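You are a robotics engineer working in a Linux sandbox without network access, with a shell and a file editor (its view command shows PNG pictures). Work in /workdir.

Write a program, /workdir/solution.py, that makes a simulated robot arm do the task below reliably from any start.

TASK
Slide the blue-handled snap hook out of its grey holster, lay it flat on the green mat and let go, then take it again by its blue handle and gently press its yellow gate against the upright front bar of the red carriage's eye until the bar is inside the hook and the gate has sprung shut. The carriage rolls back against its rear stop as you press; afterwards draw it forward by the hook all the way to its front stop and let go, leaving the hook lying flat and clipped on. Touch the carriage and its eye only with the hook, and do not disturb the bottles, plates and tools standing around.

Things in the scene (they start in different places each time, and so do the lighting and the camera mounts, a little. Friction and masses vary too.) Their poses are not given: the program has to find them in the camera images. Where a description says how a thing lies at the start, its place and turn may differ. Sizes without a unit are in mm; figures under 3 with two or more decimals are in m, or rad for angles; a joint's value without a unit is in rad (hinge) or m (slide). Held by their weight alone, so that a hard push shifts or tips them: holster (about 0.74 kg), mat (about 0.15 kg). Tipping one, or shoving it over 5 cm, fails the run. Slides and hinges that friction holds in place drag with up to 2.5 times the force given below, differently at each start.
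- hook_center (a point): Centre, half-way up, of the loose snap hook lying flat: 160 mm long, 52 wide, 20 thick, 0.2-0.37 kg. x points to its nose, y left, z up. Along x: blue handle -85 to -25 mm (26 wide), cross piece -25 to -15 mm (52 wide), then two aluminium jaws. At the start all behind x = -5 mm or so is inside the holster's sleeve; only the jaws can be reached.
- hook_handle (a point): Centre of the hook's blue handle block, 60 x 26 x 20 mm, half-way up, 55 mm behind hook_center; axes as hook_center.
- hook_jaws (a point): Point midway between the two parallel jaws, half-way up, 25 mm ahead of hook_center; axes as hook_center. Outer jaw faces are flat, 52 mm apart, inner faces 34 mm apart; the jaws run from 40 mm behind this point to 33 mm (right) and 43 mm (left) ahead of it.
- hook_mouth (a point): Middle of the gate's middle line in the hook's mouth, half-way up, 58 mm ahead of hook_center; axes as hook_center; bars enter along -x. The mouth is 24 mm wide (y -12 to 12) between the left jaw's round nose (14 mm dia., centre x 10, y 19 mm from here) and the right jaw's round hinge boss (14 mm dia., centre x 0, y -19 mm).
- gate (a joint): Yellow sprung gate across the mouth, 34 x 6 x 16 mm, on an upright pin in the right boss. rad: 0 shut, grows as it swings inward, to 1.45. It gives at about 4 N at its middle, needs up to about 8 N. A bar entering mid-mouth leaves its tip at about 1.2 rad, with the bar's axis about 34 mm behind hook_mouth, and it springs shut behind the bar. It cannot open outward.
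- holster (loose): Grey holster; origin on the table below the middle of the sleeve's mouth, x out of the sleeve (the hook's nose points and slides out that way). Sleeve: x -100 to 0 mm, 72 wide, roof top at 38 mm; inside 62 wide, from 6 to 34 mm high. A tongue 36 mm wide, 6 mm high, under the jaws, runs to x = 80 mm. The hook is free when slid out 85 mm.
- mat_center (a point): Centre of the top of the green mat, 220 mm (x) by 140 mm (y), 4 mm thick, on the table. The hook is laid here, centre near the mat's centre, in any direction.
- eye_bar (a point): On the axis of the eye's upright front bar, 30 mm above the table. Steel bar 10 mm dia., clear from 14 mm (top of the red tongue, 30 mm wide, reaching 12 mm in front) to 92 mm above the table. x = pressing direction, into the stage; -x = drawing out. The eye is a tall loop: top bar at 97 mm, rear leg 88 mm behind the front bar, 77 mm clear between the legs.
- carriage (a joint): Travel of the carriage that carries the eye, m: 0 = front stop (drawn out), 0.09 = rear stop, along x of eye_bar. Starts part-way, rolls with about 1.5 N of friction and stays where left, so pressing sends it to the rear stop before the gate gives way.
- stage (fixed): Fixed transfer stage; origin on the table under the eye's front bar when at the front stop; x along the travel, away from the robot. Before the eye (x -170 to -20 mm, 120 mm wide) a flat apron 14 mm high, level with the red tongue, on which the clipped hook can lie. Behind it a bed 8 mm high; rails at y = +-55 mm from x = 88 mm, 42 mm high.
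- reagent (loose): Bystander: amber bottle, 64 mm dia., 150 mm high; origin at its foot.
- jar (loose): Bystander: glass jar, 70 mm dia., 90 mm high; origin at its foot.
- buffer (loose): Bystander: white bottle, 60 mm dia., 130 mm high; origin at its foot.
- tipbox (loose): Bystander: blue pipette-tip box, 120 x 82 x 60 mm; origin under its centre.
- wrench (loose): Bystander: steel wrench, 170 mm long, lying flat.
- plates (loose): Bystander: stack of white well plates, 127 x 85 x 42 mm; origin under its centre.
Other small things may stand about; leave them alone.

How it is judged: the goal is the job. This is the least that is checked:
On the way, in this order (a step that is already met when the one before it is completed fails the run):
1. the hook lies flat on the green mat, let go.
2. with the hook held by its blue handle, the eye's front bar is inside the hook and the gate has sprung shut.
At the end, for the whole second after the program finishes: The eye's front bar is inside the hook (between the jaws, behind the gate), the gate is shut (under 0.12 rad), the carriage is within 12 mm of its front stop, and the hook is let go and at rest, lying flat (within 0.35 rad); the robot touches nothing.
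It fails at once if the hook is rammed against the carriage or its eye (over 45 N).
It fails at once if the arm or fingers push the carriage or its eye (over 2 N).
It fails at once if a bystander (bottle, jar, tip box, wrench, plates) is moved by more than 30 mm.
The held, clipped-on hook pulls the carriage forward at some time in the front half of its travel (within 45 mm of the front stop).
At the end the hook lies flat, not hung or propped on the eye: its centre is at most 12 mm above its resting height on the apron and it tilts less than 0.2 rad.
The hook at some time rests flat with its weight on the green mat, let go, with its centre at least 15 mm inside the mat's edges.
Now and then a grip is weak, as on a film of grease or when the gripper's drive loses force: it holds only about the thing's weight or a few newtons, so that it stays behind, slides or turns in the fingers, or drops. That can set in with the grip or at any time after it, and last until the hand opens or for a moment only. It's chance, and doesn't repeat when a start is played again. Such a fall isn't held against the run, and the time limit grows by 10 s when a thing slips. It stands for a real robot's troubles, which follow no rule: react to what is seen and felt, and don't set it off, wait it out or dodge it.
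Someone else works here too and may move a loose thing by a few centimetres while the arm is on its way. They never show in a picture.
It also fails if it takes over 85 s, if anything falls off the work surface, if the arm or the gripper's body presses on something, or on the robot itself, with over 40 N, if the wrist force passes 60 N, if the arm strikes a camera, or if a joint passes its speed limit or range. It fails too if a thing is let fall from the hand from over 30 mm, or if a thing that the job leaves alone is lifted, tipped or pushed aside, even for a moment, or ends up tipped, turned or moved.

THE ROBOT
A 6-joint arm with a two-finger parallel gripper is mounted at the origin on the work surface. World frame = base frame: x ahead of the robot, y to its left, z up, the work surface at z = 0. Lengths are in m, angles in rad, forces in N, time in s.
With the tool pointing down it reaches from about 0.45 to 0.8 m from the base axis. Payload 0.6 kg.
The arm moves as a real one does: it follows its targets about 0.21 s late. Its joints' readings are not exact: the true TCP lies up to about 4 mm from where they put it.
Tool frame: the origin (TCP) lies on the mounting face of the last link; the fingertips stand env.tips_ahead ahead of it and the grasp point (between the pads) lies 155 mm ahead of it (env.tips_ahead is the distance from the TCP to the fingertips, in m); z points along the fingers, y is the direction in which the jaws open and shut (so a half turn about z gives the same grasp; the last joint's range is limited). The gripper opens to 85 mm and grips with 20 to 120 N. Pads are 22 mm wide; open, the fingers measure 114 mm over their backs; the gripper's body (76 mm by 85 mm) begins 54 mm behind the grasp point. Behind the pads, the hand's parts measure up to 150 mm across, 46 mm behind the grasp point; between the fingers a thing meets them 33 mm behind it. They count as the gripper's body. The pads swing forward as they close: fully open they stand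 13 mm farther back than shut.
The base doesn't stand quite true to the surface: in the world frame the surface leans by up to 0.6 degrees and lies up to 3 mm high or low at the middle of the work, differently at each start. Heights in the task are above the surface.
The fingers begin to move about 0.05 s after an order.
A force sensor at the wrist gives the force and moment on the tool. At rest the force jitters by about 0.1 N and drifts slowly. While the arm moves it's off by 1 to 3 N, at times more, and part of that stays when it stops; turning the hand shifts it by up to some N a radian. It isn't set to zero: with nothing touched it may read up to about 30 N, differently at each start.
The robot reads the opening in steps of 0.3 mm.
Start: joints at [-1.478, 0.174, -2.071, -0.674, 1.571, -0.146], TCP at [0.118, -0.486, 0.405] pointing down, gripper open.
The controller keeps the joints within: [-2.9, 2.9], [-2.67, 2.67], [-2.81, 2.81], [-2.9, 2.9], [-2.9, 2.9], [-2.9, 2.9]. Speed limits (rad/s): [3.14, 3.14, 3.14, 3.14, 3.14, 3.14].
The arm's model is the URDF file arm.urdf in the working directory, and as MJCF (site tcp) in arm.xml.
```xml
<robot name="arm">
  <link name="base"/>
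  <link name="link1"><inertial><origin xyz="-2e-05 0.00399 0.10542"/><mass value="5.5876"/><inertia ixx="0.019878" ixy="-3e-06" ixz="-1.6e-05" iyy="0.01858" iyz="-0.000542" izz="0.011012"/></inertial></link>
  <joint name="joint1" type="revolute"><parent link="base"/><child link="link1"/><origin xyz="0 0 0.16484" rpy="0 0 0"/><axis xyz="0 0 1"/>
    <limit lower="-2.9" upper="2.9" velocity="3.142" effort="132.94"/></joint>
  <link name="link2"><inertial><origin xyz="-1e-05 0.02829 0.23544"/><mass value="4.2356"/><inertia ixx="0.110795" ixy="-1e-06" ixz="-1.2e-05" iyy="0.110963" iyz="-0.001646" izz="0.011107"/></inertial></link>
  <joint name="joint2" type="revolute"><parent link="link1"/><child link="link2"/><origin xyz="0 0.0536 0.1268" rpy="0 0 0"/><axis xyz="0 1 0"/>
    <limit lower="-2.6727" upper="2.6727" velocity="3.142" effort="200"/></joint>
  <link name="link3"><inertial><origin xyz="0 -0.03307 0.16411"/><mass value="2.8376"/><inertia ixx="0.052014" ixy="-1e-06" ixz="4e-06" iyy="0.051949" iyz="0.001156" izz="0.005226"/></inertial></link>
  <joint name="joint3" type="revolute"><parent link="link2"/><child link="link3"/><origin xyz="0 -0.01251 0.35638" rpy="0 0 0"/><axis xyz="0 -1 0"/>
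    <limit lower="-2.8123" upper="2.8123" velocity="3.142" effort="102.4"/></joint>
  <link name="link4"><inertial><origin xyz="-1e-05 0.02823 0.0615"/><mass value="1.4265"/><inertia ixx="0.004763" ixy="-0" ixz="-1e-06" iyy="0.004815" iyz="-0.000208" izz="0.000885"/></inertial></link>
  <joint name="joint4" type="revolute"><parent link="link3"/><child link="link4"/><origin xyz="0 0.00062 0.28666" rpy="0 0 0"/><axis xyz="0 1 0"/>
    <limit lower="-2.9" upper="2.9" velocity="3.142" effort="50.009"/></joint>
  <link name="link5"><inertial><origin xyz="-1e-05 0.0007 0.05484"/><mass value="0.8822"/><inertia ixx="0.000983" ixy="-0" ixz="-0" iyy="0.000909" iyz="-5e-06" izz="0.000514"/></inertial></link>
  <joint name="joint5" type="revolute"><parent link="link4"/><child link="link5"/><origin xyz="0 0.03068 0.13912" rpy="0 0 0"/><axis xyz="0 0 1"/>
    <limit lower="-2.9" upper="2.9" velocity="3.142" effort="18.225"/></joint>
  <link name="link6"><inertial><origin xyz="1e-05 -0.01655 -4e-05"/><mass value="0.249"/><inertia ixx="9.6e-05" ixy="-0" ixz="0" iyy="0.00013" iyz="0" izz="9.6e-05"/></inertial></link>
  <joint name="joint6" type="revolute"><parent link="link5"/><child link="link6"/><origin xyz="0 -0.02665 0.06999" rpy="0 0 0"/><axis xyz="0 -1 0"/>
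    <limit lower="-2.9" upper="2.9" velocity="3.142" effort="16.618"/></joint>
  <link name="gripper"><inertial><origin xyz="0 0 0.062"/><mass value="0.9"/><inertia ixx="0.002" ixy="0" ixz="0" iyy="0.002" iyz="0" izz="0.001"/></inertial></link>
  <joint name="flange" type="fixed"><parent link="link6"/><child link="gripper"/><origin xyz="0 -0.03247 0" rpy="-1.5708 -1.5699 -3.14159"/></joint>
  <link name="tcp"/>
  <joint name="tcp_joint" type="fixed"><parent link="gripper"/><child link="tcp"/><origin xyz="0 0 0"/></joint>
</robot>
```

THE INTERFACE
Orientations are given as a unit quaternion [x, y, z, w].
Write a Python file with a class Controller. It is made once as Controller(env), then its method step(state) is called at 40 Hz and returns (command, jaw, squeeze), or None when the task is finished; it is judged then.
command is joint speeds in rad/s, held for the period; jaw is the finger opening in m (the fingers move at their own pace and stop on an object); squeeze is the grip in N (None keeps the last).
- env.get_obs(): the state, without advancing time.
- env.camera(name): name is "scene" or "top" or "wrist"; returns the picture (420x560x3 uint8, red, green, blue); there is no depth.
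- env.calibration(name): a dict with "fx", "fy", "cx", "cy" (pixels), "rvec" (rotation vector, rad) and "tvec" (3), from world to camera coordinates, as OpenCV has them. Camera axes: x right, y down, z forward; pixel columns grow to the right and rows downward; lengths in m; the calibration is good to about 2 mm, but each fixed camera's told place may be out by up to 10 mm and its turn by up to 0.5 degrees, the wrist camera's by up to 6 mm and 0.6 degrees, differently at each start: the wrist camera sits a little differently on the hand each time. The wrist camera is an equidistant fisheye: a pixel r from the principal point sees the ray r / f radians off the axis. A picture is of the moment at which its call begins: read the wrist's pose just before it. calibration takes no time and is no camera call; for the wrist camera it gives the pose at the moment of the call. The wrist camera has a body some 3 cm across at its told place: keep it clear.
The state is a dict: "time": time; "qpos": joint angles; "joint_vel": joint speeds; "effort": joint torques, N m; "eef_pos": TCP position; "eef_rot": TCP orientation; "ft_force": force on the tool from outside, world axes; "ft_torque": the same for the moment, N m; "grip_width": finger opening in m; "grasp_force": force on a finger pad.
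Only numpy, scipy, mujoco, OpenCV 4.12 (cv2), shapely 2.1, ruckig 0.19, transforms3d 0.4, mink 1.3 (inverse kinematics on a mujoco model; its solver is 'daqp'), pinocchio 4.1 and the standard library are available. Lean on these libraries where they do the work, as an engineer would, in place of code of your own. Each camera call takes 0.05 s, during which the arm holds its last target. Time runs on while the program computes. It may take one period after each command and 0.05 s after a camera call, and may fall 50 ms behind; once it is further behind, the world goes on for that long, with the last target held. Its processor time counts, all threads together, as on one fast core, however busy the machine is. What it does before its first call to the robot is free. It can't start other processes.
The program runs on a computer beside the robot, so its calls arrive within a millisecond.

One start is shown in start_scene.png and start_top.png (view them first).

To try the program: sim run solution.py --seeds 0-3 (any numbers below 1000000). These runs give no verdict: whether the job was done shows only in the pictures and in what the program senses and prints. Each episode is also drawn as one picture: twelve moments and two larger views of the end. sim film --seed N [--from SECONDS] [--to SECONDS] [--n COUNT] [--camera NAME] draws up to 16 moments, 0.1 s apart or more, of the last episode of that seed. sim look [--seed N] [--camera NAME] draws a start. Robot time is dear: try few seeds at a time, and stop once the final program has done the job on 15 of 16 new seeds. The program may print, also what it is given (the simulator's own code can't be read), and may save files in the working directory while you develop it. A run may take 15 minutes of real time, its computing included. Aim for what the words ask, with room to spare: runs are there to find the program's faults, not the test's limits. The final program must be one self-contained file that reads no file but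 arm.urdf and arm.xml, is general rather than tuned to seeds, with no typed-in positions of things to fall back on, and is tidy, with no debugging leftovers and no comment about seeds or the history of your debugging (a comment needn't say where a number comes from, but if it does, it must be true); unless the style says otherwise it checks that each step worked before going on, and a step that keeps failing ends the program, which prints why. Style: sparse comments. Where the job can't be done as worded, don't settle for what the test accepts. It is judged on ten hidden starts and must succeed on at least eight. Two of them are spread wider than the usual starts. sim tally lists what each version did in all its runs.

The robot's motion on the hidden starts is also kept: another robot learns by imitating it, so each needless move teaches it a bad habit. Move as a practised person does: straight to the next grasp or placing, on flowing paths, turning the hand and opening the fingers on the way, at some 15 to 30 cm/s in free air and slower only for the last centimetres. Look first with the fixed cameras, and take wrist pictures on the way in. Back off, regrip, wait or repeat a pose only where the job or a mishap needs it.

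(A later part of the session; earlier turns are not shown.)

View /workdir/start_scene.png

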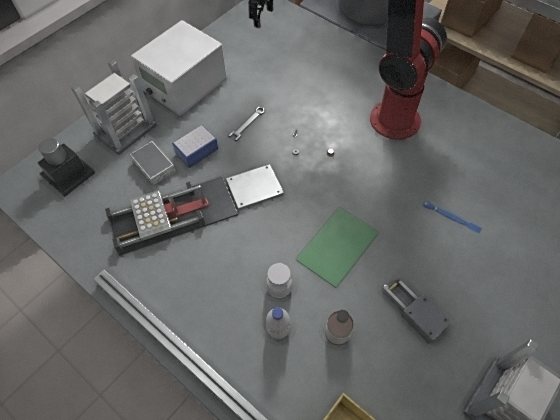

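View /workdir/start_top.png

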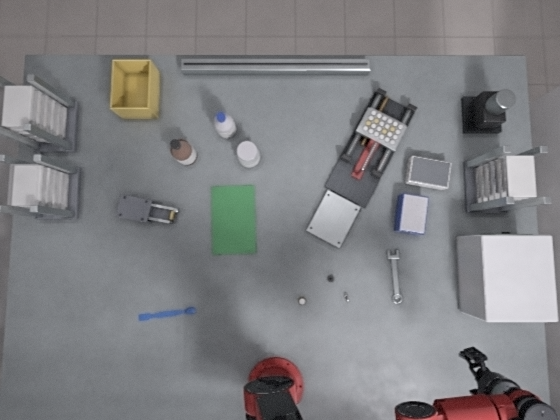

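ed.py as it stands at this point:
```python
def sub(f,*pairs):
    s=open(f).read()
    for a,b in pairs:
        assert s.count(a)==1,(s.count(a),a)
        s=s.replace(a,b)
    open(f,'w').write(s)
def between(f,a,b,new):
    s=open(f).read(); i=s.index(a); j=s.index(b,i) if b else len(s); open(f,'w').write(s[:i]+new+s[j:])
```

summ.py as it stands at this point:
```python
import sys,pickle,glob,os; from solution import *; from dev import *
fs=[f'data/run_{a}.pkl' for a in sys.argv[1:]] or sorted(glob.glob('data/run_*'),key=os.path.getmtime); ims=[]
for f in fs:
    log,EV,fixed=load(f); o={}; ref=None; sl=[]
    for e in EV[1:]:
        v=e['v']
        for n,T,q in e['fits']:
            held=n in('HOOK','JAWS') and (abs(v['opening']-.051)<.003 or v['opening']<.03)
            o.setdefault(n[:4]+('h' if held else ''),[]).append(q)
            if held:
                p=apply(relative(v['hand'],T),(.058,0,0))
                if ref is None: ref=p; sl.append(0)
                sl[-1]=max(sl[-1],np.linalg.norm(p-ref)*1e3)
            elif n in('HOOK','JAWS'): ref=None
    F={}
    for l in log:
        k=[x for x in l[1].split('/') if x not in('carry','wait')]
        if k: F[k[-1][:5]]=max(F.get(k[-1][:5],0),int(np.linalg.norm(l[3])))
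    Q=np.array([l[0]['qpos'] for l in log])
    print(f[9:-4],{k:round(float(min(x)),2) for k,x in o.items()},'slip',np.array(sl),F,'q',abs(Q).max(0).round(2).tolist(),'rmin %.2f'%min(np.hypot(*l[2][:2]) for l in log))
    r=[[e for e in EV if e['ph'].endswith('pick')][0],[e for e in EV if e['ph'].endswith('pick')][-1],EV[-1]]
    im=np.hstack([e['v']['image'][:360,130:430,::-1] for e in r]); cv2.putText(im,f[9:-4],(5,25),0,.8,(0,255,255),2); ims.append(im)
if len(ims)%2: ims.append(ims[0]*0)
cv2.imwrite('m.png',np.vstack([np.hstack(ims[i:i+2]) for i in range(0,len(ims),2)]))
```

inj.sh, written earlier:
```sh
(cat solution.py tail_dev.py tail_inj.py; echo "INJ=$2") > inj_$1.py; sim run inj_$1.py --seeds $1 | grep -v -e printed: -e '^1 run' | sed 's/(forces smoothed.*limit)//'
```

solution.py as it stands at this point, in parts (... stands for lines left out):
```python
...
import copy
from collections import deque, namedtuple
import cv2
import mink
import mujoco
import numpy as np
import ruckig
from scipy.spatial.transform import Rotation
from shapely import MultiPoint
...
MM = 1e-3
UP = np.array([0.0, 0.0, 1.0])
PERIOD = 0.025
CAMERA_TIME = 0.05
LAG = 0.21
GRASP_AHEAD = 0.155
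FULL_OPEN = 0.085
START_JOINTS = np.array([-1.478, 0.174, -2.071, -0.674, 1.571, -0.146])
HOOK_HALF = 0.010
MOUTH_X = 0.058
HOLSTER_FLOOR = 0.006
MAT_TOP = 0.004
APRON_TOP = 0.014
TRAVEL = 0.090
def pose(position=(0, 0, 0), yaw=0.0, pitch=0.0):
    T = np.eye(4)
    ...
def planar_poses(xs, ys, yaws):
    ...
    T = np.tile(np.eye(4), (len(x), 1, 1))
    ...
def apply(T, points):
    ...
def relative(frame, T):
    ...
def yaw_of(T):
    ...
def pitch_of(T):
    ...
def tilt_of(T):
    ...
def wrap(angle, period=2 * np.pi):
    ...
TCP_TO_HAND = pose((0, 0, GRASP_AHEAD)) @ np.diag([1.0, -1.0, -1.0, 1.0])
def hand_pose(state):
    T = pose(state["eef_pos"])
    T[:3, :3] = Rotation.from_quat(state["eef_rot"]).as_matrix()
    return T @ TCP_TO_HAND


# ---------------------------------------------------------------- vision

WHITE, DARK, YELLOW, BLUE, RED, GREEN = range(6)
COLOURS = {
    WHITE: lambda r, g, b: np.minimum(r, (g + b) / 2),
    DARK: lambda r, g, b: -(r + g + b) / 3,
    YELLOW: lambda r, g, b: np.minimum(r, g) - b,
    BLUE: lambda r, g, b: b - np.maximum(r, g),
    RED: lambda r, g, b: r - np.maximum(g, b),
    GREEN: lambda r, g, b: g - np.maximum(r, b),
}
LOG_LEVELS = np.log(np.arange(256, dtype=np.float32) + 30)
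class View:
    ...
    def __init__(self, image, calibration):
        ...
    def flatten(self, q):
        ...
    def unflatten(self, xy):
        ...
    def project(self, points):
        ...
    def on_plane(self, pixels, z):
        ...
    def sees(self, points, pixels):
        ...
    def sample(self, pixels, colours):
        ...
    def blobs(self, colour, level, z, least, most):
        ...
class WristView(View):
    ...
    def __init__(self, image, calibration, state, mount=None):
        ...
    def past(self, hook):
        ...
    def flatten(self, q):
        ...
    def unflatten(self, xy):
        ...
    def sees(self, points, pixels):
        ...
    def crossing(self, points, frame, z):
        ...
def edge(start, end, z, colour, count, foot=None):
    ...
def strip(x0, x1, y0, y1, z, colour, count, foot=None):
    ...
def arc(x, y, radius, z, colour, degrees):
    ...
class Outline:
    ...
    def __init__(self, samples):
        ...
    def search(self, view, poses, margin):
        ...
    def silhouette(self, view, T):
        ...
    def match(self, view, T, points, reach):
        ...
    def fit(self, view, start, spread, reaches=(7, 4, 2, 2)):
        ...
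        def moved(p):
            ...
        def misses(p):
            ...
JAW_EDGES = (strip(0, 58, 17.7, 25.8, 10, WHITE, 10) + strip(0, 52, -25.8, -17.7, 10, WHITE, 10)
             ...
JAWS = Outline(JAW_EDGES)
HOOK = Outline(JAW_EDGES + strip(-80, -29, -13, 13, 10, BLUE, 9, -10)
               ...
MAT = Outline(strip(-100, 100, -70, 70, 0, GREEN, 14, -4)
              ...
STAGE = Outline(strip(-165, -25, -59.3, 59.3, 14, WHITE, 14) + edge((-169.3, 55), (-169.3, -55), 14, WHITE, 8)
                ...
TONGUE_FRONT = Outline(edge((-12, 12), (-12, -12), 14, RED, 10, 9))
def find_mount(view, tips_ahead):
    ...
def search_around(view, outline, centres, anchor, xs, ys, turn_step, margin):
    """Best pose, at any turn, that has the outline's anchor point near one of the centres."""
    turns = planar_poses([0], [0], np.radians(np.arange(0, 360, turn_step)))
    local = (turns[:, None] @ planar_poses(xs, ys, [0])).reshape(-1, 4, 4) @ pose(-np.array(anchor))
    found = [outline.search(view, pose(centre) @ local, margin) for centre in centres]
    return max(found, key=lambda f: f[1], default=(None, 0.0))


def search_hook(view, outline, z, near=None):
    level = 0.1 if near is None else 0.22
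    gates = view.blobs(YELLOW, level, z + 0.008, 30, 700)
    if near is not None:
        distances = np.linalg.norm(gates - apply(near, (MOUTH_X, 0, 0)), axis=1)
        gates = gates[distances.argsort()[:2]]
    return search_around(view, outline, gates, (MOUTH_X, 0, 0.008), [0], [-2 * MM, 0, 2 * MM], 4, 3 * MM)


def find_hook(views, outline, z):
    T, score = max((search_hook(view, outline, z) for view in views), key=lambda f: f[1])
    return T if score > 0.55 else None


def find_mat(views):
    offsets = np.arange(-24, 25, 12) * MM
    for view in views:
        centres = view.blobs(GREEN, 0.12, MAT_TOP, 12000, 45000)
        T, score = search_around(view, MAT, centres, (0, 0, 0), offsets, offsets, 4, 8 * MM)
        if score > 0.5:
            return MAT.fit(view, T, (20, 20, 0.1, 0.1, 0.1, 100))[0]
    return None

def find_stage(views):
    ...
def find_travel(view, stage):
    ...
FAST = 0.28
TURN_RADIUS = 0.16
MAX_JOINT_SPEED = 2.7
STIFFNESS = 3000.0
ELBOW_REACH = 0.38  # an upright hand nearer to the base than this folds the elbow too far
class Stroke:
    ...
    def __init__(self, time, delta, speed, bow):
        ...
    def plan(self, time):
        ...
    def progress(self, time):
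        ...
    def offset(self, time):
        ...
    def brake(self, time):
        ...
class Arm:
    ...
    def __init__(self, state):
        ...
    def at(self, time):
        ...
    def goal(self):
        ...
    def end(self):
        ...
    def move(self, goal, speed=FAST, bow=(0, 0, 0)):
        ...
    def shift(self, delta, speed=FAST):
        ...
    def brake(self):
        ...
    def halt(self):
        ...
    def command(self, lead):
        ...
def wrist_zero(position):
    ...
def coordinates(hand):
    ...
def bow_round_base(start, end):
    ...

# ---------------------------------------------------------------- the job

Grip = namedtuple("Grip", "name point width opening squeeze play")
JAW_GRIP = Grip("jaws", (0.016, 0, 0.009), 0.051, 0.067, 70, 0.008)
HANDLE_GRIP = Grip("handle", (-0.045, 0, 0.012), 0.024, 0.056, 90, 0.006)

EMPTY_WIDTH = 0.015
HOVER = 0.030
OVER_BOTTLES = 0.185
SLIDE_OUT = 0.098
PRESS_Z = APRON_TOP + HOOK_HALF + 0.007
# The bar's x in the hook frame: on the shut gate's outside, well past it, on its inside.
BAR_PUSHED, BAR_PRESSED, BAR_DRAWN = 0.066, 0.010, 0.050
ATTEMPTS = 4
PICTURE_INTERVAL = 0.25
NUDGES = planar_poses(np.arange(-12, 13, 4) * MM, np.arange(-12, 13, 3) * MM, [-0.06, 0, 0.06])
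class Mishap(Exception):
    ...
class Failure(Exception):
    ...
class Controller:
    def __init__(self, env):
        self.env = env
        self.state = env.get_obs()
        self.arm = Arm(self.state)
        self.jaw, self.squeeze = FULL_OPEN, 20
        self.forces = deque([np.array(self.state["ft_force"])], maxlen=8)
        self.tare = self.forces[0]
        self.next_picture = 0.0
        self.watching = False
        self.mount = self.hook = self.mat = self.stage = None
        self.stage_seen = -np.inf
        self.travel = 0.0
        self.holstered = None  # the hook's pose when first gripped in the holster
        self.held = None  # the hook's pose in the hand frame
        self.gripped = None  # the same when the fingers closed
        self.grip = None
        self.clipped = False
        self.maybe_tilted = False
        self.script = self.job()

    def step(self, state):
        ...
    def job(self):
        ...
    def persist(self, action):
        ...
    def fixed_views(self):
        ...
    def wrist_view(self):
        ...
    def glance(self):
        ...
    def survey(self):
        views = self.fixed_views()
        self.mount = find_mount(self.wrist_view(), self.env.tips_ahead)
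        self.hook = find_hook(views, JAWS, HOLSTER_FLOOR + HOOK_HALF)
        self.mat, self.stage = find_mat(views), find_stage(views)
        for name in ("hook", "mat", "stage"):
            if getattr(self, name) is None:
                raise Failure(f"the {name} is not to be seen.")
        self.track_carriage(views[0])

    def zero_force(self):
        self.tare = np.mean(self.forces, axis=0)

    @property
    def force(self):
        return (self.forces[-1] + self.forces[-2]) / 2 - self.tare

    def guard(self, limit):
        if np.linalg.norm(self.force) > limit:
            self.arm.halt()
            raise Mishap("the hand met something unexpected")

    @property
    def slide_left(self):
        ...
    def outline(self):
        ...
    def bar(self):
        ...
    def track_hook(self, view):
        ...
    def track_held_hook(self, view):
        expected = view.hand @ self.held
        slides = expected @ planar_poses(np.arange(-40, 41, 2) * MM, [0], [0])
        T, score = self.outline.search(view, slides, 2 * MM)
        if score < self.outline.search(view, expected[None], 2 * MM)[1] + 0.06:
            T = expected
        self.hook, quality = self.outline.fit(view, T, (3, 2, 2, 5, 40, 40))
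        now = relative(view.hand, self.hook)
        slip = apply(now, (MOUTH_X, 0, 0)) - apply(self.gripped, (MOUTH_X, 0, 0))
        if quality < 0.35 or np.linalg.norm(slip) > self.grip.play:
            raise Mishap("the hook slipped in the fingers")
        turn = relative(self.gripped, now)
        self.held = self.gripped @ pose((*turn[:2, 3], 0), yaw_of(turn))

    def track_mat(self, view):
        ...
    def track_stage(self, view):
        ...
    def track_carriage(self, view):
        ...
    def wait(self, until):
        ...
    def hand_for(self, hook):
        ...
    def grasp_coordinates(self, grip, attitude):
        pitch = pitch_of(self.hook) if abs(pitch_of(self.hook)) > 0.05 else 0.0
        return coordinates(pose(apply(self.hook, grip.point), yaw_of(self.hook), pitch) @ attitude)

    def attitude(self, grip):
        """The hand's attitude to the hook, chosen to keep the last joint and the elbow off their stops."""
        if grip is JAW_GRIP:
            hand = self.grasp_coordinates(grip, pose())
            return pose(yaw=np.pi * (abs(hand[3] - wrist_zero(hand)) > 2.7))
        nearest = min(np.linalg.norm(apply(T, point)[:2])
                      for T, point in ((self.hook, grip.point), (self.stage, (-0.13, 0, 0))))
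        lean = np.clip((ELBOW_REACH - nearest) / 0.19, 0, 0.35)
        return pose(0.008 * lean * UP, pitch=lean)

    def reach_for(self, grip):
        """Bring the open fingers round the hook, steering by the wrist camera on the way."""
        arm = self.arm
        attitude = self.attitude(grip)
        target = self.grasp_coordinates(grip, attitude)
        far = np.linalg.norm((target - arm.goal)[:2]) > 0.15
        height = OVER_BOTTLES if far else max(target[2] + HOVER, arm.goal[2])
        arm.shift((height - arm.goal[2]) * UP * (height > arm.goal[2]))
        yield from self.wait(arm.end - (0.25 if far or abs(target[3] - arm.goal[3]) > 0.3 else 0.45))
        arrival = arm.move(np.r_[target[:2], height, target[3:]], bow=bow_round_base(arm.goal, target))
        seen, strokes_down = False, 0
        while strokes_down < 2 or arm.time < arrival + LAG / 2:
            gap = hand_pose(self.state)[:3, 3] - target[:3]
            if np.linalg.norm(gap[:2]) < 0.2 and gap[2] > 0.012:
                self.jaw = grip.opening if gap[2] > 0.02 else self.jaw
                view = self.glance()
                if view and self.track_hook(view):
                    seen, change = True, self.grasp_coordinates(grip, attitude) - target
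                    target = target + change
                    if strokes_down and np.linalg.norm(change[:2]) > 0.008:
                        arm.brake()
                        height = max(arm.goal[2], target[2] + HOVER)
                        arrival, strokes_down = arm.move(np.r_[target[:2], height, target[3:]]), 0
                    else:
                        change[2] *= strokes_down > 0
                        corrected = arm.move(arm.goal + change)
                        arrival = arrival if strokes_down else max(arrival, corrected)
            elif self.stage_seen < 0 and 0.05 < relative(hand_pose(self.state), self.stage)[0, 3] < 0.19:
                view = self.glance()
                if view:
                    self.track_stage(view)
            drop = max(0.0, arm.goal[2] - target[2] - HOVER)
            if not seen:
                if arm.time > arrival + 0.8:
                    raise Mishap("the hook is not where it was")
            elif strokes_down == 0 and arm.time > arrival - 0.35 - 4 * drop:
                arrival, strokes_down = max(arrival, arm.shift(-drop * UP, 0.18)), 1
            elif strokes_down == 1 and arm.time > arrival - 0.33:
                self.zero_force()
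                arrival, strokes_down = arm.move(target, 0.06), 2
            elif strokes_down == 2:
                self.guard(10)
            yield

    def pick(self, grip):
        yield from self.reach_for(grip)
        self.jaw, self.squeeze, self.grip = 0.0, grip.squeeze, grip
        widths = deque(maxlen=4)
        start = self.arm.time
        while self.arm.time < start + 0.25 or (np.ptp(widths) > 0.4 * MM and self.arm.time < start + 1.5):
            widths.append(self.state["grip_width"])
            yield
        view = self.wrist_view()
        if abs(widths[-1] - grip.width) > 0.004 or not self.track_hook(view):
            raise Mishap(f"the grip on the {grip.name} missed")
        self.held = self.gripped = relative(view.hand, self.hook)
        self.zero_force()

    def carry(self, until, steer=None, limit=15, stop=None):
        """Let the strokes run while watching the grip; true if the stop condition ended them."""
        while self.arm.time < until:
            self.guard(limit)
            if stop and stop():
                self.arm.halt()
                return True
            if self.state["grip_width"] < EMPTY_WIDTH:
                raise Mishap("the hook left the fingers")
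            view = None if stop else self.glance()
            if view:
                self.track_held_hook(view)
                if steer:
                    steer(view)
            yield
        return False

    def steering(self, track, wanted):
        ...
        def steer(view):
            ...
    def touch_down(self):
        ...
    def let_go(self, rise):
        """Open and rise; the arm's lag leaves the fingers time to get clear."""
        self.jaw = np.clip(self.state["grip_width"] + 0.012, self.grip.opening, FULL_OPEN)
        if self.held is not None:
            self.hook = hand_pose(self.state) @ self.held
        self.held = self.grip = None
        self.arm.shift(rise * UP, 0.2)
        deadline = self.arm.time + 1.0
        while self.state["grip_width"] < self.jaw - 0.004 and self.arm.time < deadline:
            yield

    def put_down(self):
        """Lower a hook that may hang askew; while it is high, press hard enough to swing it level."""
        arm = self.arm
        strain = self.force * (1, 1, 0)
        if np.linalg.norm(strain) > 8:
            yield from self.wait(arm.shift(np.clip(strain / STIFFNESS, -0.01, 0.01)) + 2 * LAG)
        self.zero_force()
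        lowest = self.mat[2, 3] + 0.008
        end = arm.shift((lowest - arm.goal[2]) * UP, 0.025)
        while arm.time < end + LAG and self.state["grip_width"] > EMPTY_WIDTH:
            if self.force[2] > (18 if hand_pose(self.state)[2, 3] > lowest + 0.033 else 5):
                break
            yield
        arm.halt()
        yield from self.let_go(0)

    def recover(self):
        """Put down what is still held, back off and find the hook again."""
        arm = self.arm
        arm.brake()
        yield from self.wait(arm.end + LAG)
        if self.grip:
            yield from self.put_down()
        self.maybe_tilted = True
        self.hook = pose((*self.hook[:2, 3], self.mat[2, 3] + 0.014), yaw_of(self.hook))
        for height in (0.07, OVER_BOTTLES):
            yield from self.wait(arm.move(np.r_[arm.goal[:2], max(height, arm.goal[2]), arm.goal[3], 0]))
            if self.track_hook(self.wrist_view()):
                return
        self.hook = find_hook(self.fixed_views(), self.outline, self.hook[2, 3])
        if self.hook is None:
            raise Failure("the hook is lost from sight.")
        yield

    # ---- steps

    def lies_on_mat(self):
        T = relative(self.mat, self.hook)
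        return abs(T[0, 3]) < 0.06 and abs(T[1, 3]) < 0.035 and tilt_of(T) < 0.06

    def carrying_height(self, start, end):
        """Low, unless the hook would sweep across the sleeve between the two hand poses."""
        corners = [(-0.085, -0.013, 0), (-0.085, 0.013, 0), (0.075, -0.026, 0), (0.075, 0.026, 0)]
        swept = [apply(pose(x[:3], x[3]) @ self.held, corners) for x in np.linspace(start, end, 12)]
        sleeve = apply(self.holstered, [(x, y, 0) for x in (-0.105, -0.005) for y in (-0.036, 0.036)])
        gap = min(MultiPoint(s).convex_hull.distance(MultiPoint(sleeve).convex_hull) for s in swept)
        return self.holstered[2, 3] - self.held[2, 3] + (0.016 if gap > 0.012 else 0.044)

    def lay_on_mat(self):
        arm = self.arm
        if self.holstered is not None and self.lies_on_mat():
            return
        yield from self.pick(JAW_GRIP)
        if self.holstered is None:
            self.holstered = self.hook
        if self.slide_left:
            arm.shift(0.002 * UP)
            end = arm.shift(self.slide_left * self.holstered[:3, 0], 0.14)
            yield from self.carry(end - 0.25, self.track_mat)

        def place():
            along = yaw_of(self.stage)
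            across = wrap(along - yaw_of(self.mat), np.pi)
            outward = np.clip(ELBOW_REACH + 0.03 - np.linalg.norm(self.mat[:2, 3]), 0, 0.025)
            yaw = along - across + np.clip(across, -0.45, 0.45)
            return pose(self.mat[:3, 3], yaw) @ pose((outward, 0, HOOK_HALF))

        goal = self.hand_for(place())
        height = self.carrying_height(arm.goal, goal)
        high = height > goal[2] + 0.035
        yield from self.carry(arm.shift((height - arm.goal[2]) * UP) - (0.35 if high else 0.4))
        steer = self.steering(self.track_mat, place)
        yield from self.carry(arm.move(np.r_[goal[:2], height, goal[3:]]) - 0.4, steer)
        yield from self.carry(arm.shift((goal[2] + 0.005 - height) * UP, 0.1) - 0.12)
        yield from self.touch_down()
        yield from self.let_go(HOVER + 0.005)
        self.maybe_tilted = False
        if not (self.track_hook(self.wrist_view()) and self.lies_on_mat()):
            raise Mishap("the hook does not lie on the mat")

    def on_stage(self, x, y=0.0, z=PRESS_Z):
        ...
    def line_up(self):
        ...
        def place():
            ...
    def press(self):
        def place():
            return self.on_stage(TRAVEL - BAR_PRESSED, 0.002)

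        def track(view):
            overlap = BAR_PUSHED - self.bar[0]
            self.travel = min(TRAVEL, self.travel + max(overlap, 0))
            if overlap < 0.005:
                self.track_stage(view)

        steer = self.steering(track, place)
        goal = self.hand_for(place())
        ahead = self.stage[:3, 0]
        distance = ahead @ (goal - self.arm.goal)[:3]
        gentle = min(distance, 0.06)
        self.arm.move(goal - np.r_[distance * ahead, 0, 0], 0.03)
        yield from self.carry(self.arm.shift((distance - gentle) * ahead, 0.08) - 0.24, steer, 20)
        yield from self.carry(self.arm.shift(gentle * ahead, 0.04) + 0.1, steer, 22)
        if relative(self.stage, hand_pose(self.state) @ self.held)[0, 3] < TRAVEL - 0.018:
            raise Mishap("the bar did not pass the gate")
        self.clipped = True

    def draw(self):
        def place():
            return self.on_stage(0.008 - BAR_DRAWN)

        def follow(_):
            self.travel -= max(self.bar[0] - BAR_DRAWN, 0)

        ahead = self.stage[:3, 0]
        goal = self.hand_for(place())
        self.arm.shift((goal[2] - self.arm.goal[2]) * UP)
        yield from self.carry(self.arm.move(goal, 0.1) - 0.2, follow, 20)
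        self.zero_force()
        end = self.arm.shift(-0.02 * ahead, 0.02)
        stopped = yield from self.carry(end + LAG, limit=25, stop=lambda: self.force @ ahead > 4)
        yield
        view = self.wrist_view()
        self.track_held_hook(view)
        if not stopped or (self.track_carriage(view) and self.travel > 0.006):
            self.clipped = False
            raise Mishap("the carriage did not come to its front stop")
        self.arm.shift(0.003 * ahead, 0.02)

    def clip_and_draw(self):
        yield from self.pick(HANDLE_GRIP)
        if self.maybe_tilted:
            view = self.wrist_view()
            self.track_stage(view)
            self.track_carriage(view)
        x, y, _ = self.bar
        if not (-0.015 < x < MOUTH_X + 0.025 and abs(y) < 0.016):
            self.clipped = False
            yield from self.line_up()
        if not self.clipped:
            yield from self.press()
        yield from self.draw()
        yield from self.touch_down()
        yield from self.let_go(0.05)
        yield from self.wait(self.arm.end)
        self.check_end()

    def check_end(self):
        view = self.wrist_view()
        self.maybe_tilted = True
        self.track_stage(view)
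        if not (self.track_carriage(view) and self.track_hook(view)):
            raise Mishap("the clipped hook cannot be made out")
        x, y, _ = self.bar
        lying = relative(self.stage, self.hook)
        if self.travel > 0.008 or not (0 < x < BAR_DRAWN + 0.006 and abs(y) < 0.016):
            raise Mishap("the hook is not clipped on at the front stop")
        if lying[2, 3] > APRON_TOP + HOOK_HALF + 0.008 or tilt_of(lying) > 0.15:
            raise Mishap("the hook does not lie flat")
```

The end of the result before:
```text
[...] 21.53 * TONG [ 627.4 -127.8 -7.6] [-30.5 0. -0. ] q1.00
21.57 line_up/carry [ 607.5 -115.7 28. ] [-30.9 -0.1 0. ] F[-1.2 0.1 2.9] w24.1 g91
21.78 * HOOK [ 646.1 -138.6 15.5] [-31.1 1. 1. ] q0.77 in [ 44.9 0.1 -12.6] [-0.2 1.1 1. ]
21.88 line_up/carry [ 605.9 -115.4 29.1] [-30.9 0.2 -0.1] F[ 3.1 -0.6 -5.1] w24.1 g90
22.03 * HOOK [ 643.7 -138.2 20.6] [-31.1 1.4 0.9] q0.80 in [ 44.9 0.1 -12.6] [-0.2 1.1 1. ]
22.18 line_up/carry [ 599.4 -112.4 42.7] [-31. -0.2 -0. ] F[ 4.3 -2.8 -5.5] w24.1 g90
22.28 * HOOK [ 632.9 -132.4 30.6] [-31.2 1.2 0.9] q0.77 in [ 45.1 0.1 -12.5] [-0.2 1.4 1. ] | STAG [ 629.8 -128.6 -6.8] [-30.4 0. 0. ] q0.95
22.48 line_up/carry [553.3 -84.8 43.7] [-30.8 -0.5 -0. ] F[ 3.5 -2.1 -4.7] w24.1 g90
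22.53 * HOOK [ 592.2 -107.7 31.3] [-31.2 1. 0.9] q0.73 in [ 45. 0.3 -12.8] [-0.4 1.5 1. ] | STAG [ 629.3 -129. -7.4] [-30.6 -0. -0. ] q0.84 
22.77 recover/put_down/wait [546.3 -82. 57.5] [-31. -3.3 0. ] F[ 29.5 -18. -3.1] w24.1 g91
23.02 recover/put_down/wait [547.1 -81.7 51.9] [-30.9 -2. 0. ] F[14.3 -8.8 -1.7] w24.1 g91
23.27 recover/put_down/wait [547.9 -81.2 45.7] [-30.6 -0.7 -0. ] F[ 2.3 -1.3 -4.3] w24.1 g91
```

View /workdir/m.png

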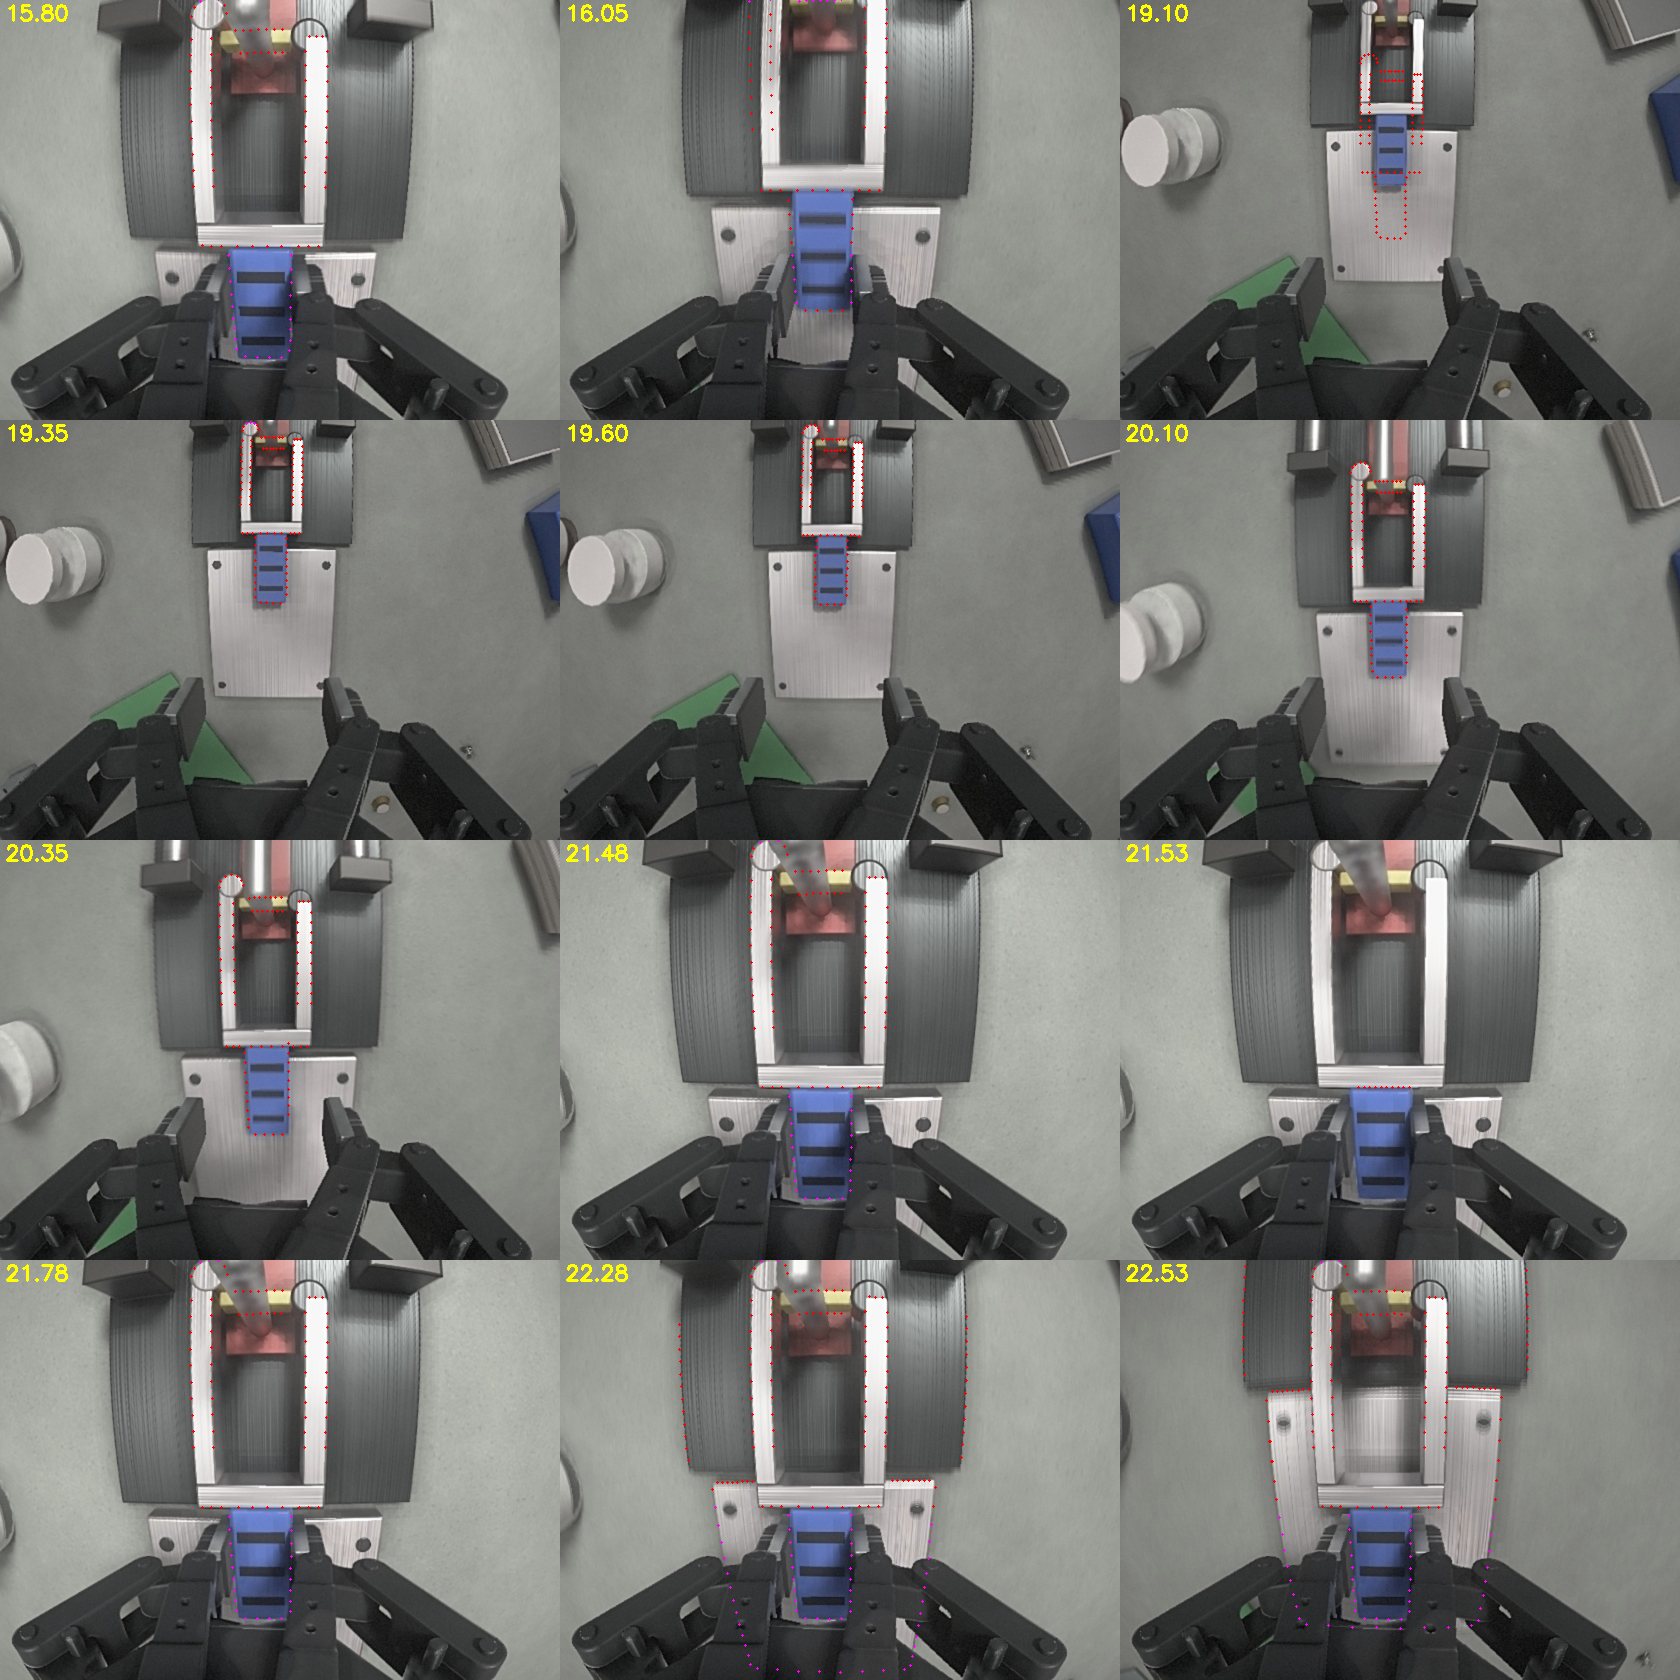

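```bash
cd /workdir; python3 - <<'E'
from ed import *
sub('part1.py',("RED: lambda r, g, b: r - np.maximum(g, b),","RED: lambda r, g, b: np.maximum(r - np.maximum(g, b), 0),"),
('''def wrap(''','''def levelled(T):
    """The pose without roll, and without pitch unless that is clearly more than noise."""
    return pose(T[:3, 3], yaw_of(T), pitch_of(T) * (abs(pitch_of(T)) > 0.05))


def wrap('''))
between('part1.py','def search_hook','def find_hook','''def search_hook(view, outline, z, near=None):
    """Look for the hook round yellow patches and, once its handle shows, round blue ones."""
    marks = [(YELLOW, 0.1 if near is None else 0.22, (MOUTH_X, 0, 0.008), (30, 700), [0])]
    if outline is HOOK:
        marks.append((BLUE, 0.15, (-0.055, 0, HOOK_HALF), (500, 2500), np.array([-5, 0, 5]) * MM))
    best = None, 0.0
    for colour, level, anchor, areas, xs in marks:
        if near is not None and best[1] > 0.6:
            break
        centres = view.blobs(colour, level, z + anchor[2], *areas)
        if near is not None:
            centres = centres[np.linalg.norm(centres - apply(near, anchor), axis=1).argsort()[:2]]
        found = search_around(view, outline, centres, anchor, xs, [-2 * MM, 0, 2 * MM], 4, 3 * MM)
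        best = max(best, found, key=lambda f: f[1])
    return best


''')
sub('part2.py',("self.grip = 0.0, grip.squeeze, grip","self.grip = grip.width - 0.012, grip.squeeze, grip"),
("EMPTY_WIDTH = 0.015\n",""),('''self.state["grip_width"] < EMPTY_WIDTH''',"self.hand_empty"),('''self.state["grip_width"] > EMPTY_WIDTH''',"not self.hand_empty"),
('''    def guard(''','''    @property
    def hand_empty(self):
        return self.state["grip_width"] < self.grip.width - 0.007

    def guard('''),
('''relative(view.hand, self.hook)
        self.zero_force()
''','''relative(view.hand, levelled(self.hook))
'''),("steer=None, limit=15,","steer=None, limit=20,"),("steer, 20)","steer)"),("steer, 22)","steer)"),("follow, 20)","follow)"),
("        self.zero_force()\n        lowest","        lowest"),
('''        pitch = pitch_of(self.hook) if abs(pitch_of(self.hook)) > 0.05 else 0.0
        return coordinates(pose(apply(self.hook, grip.point), yaw_of(self.hook), pitch) @ attitude)''','''        return coordinates(levelled(self.hook) @ pose(grip.point) @ attitude)'''),
("arm.move(np.r_[arm.goal[:2], max(height, arm.goal[2]), arm.goal[3], 0])","arm.shift(max(height - arm.goal[2], 0) * UP)"),
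('''        if self.held is not None:
            self.hook = hand''','''        if self.held is not None:
            self.hook = hand'''),
("        arm.halt()\n        yield from self.let_go(0)","        arm.halt()\n        self.held = None\n        yield from self.let_go(0)"),
('''        if not (-0.015 < x < MOUTH_X + 0.025 and abs(y) < 0.016):
            self.clipped = False
            yield from self.line_up()
        if not self.clipped:
''','''        if not self.clipped:
            if not (-0.015 < x < MOUTH_X + 0.05 and abs(y) < (0.016 if x < BAR_PUSHED else 0.007)):
                yield from self.line_up()
'''),("        x, y, _ = self.bar\n        if not self.clipped:\n","        if not self.clipped:\n            x, y, _ = self.bar\n"),
('''            raise Mishap("the hook is not clipped''','''            self.clipped = False
            raise Mishap("the hook is not clipped'''),
("is not None and self.lies_on_mat()","is not None and self.lies_on_mat(0.075)"),("and self.lies_on_mat())","and self.lies_on_mat(0.03))"))
between('part2.py','    def lies_on_mat','    def carrying_height','''    def lies_on_mat(self, reach):
        """Whether the hook is flat and, to that distance either side of its centre, well on the mat."""
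        T = relative(self.mat, self.hook)
        ends = apply(T, [(-reach, 0, 0), (reach, 0, 0)])[:, :2]
        return (np.abs(ends) < (0.095, 0.055)).all() and tilt_of(T) < 0.1

''')
E
cat part1.py part2.py > solution.py; mv data/run_* old/
sh inj.sh 12 "('line_up',1.9,.029,.35)"; sh inj.sh 16 "('line_up',1.55,.029,.35)"; sh inj.sh 13 "('press',2.1,.0265,9)"; sh inj.sh 15 "('/draw',.9,.0268,9)"
(cat solution.py tail_dev.py) | sed 's/wrist_zero(hand)) > 2.7)/wrist_zero(hand)) > 1.0)/; s/        self.track_carriage(views\[0\])/&; self.hook=self.hook@pose((.02,.03,0),.15)/' > inj_f.py; sim run inj_f.py --seeds 17;  python3 summ.py
```

```text
seed 12: ran (20.81 s, 0.36 s of it while the program computed)
  peaks : {'wrist_N': 14.1, 'joint_speed': 0.68}
    injected 12.7-12.7
    Done: hook clipped on, carriage 1 mm from its front stop.
    data/run_238.pkl
seed 12 drawn, picture: /workdir/pics/film_26_12.png
seed 16: ran (20.2 s, 0.23 s of it while the program computed)
  peaks : {'wrist_N': 11.47, 'joint_speed': 0.63}; upsets: ['mat was moved 20 mm at 2.8 s']
    injected 12.1-12.1
    Done: hook clipped on, carriage 0 mm from its front stop.
    data/run_629.pkl
seed 16 drawn, picture: /workdir/pics/film_27_16.png
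seed 13: ran (20.16 s, 0.18 s of it while the program computed)
  peaks : {'wrist_N': 11.19, 'joint_speed': 0.73}; upsets: ['mat was moved 32 mm at 2.6 s']
    injected 14.2-14.2
    Done: hook clipped on, carriage 1 mm from its front stop.
    data/run_460.pkl
seed 13 drawn, picture: /workdir/pics/film_28_13.png
seed 15: ran (23.5 s, 0.17 s of it while the program computed)
  peaks : {'wrist_N': 11.32, 'joint_speed': 0.7}
    11.0 s: the hook slipped in the fingers
    injected 19.4-19.4
    Done: hook clipped on, carriage 0 mm from its front stop.
    data/run_98.pkl
seed 15 drawn, picture: /workdir/pics/film_29_15.png
seed 17: ran (17.96 s, 0.26 s of it while the program computed)
  peaks (forces smoothed over 0.04 s; joint_speed as a share of its limit): {'wrist_N': 14.03, 'joint_speed': 0.21}
  printed:
    5.4 s: the grip on the jaws missed
    8.2 s: the grip on the jaws missed
    12.2 s: the grip on the jaws missed
    15.5 s: the grip on the jaws missed
    Stopped: lay_on_mat failed 4 times.
    data/run_976.pkl
seed 17 drawn, picture: /workdir/pics/film_30_17.png
1 run
238 {'STAG': 0.86, 'JAWS': 0.75, 'JAWSh': 0.76, 'MAT': 0.42, 'HOOKh': 0.67, 'HOOK': 0.77, 'TONG': 0.9} slip [1.3 0.9] {'': 6, 'reach': 3, 'pick': 6, 'lay_o': 6, 'touch': 7, 'let_g': 14, 'line_': 7, 'press': 7, 'draw': 7, 'clip_': 7} q [1.48, 0.93, 2.61, 1.83, 1.57, 2.48] rmin 0.40
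629 {'STAG': 0.91, 'JAWS': 0.86, 'JAWSh': 0.84, 'MAT': 0.96, 'HOOKh': 0.76, 'HOOK': 0.83, 'TONG': 0.8} slip [2.  1.7] {'': 6, 'reach': 3, 'pick': 4, 'lay_o': 6, 'touch': 7, 'let_g': 13, 'line_': 7, 'press': 7, 'draw': 4, 'clip_': 6} q [1.48, 0.95, 2.54, 1.86, 1.58, 2.19] rmin 0.41
460 {'STAG': 0.88, 'JAWS': 0.73, 'JAWSh': 0.84, 'MAT': 0.0, 'HOOKh': 0.68, 'HOOK': 0.76, 'TONG': 0.7} slip [1.4 1.4] {'': 6, 'reach': 3, 'pick': 4, 'lay_o': 5, 'touch': 7, 'let_g': 11, 'line_': 6, 'press': 7, 'draw': 5, 'clip_': 6} q [1.48, 0.99, 2.32, 1.56, 1.58, 2.33] rmin 0.43
98 {'STAG': 0.8, 'JAWS': 0.83, 'JAWSh': 0.8, 'MAT': 0.0, 'HOOKh': 0.73, 'HOOK': 0.7, 'TONG': 1.0} slip [3.6 8.6 0.9] {'': 6, 'reach': 3, 'pick': 4, 'lay_o': 5, 'touch': 7, 'let_g': 11, 'line_': 7, 'recov': 2, 'press': 7, 'draw': 5, 'clip_': 6} q [1.48, 1.0, 2.5, 1.81, 1.57, 2.08] rmin 0.43
976 {'STAG': 1.0, 'JAWS': 0.5, 'JAWSh': 0.38} slip [0] {'': 0, 'reach': 3, 'pick': 6, 'recov': 8, 'let_g': 16, 'put_d': 3} q [1.48, 0.92, 2.29, 1.62, 1.65, 0.92] rmin 0.45
```

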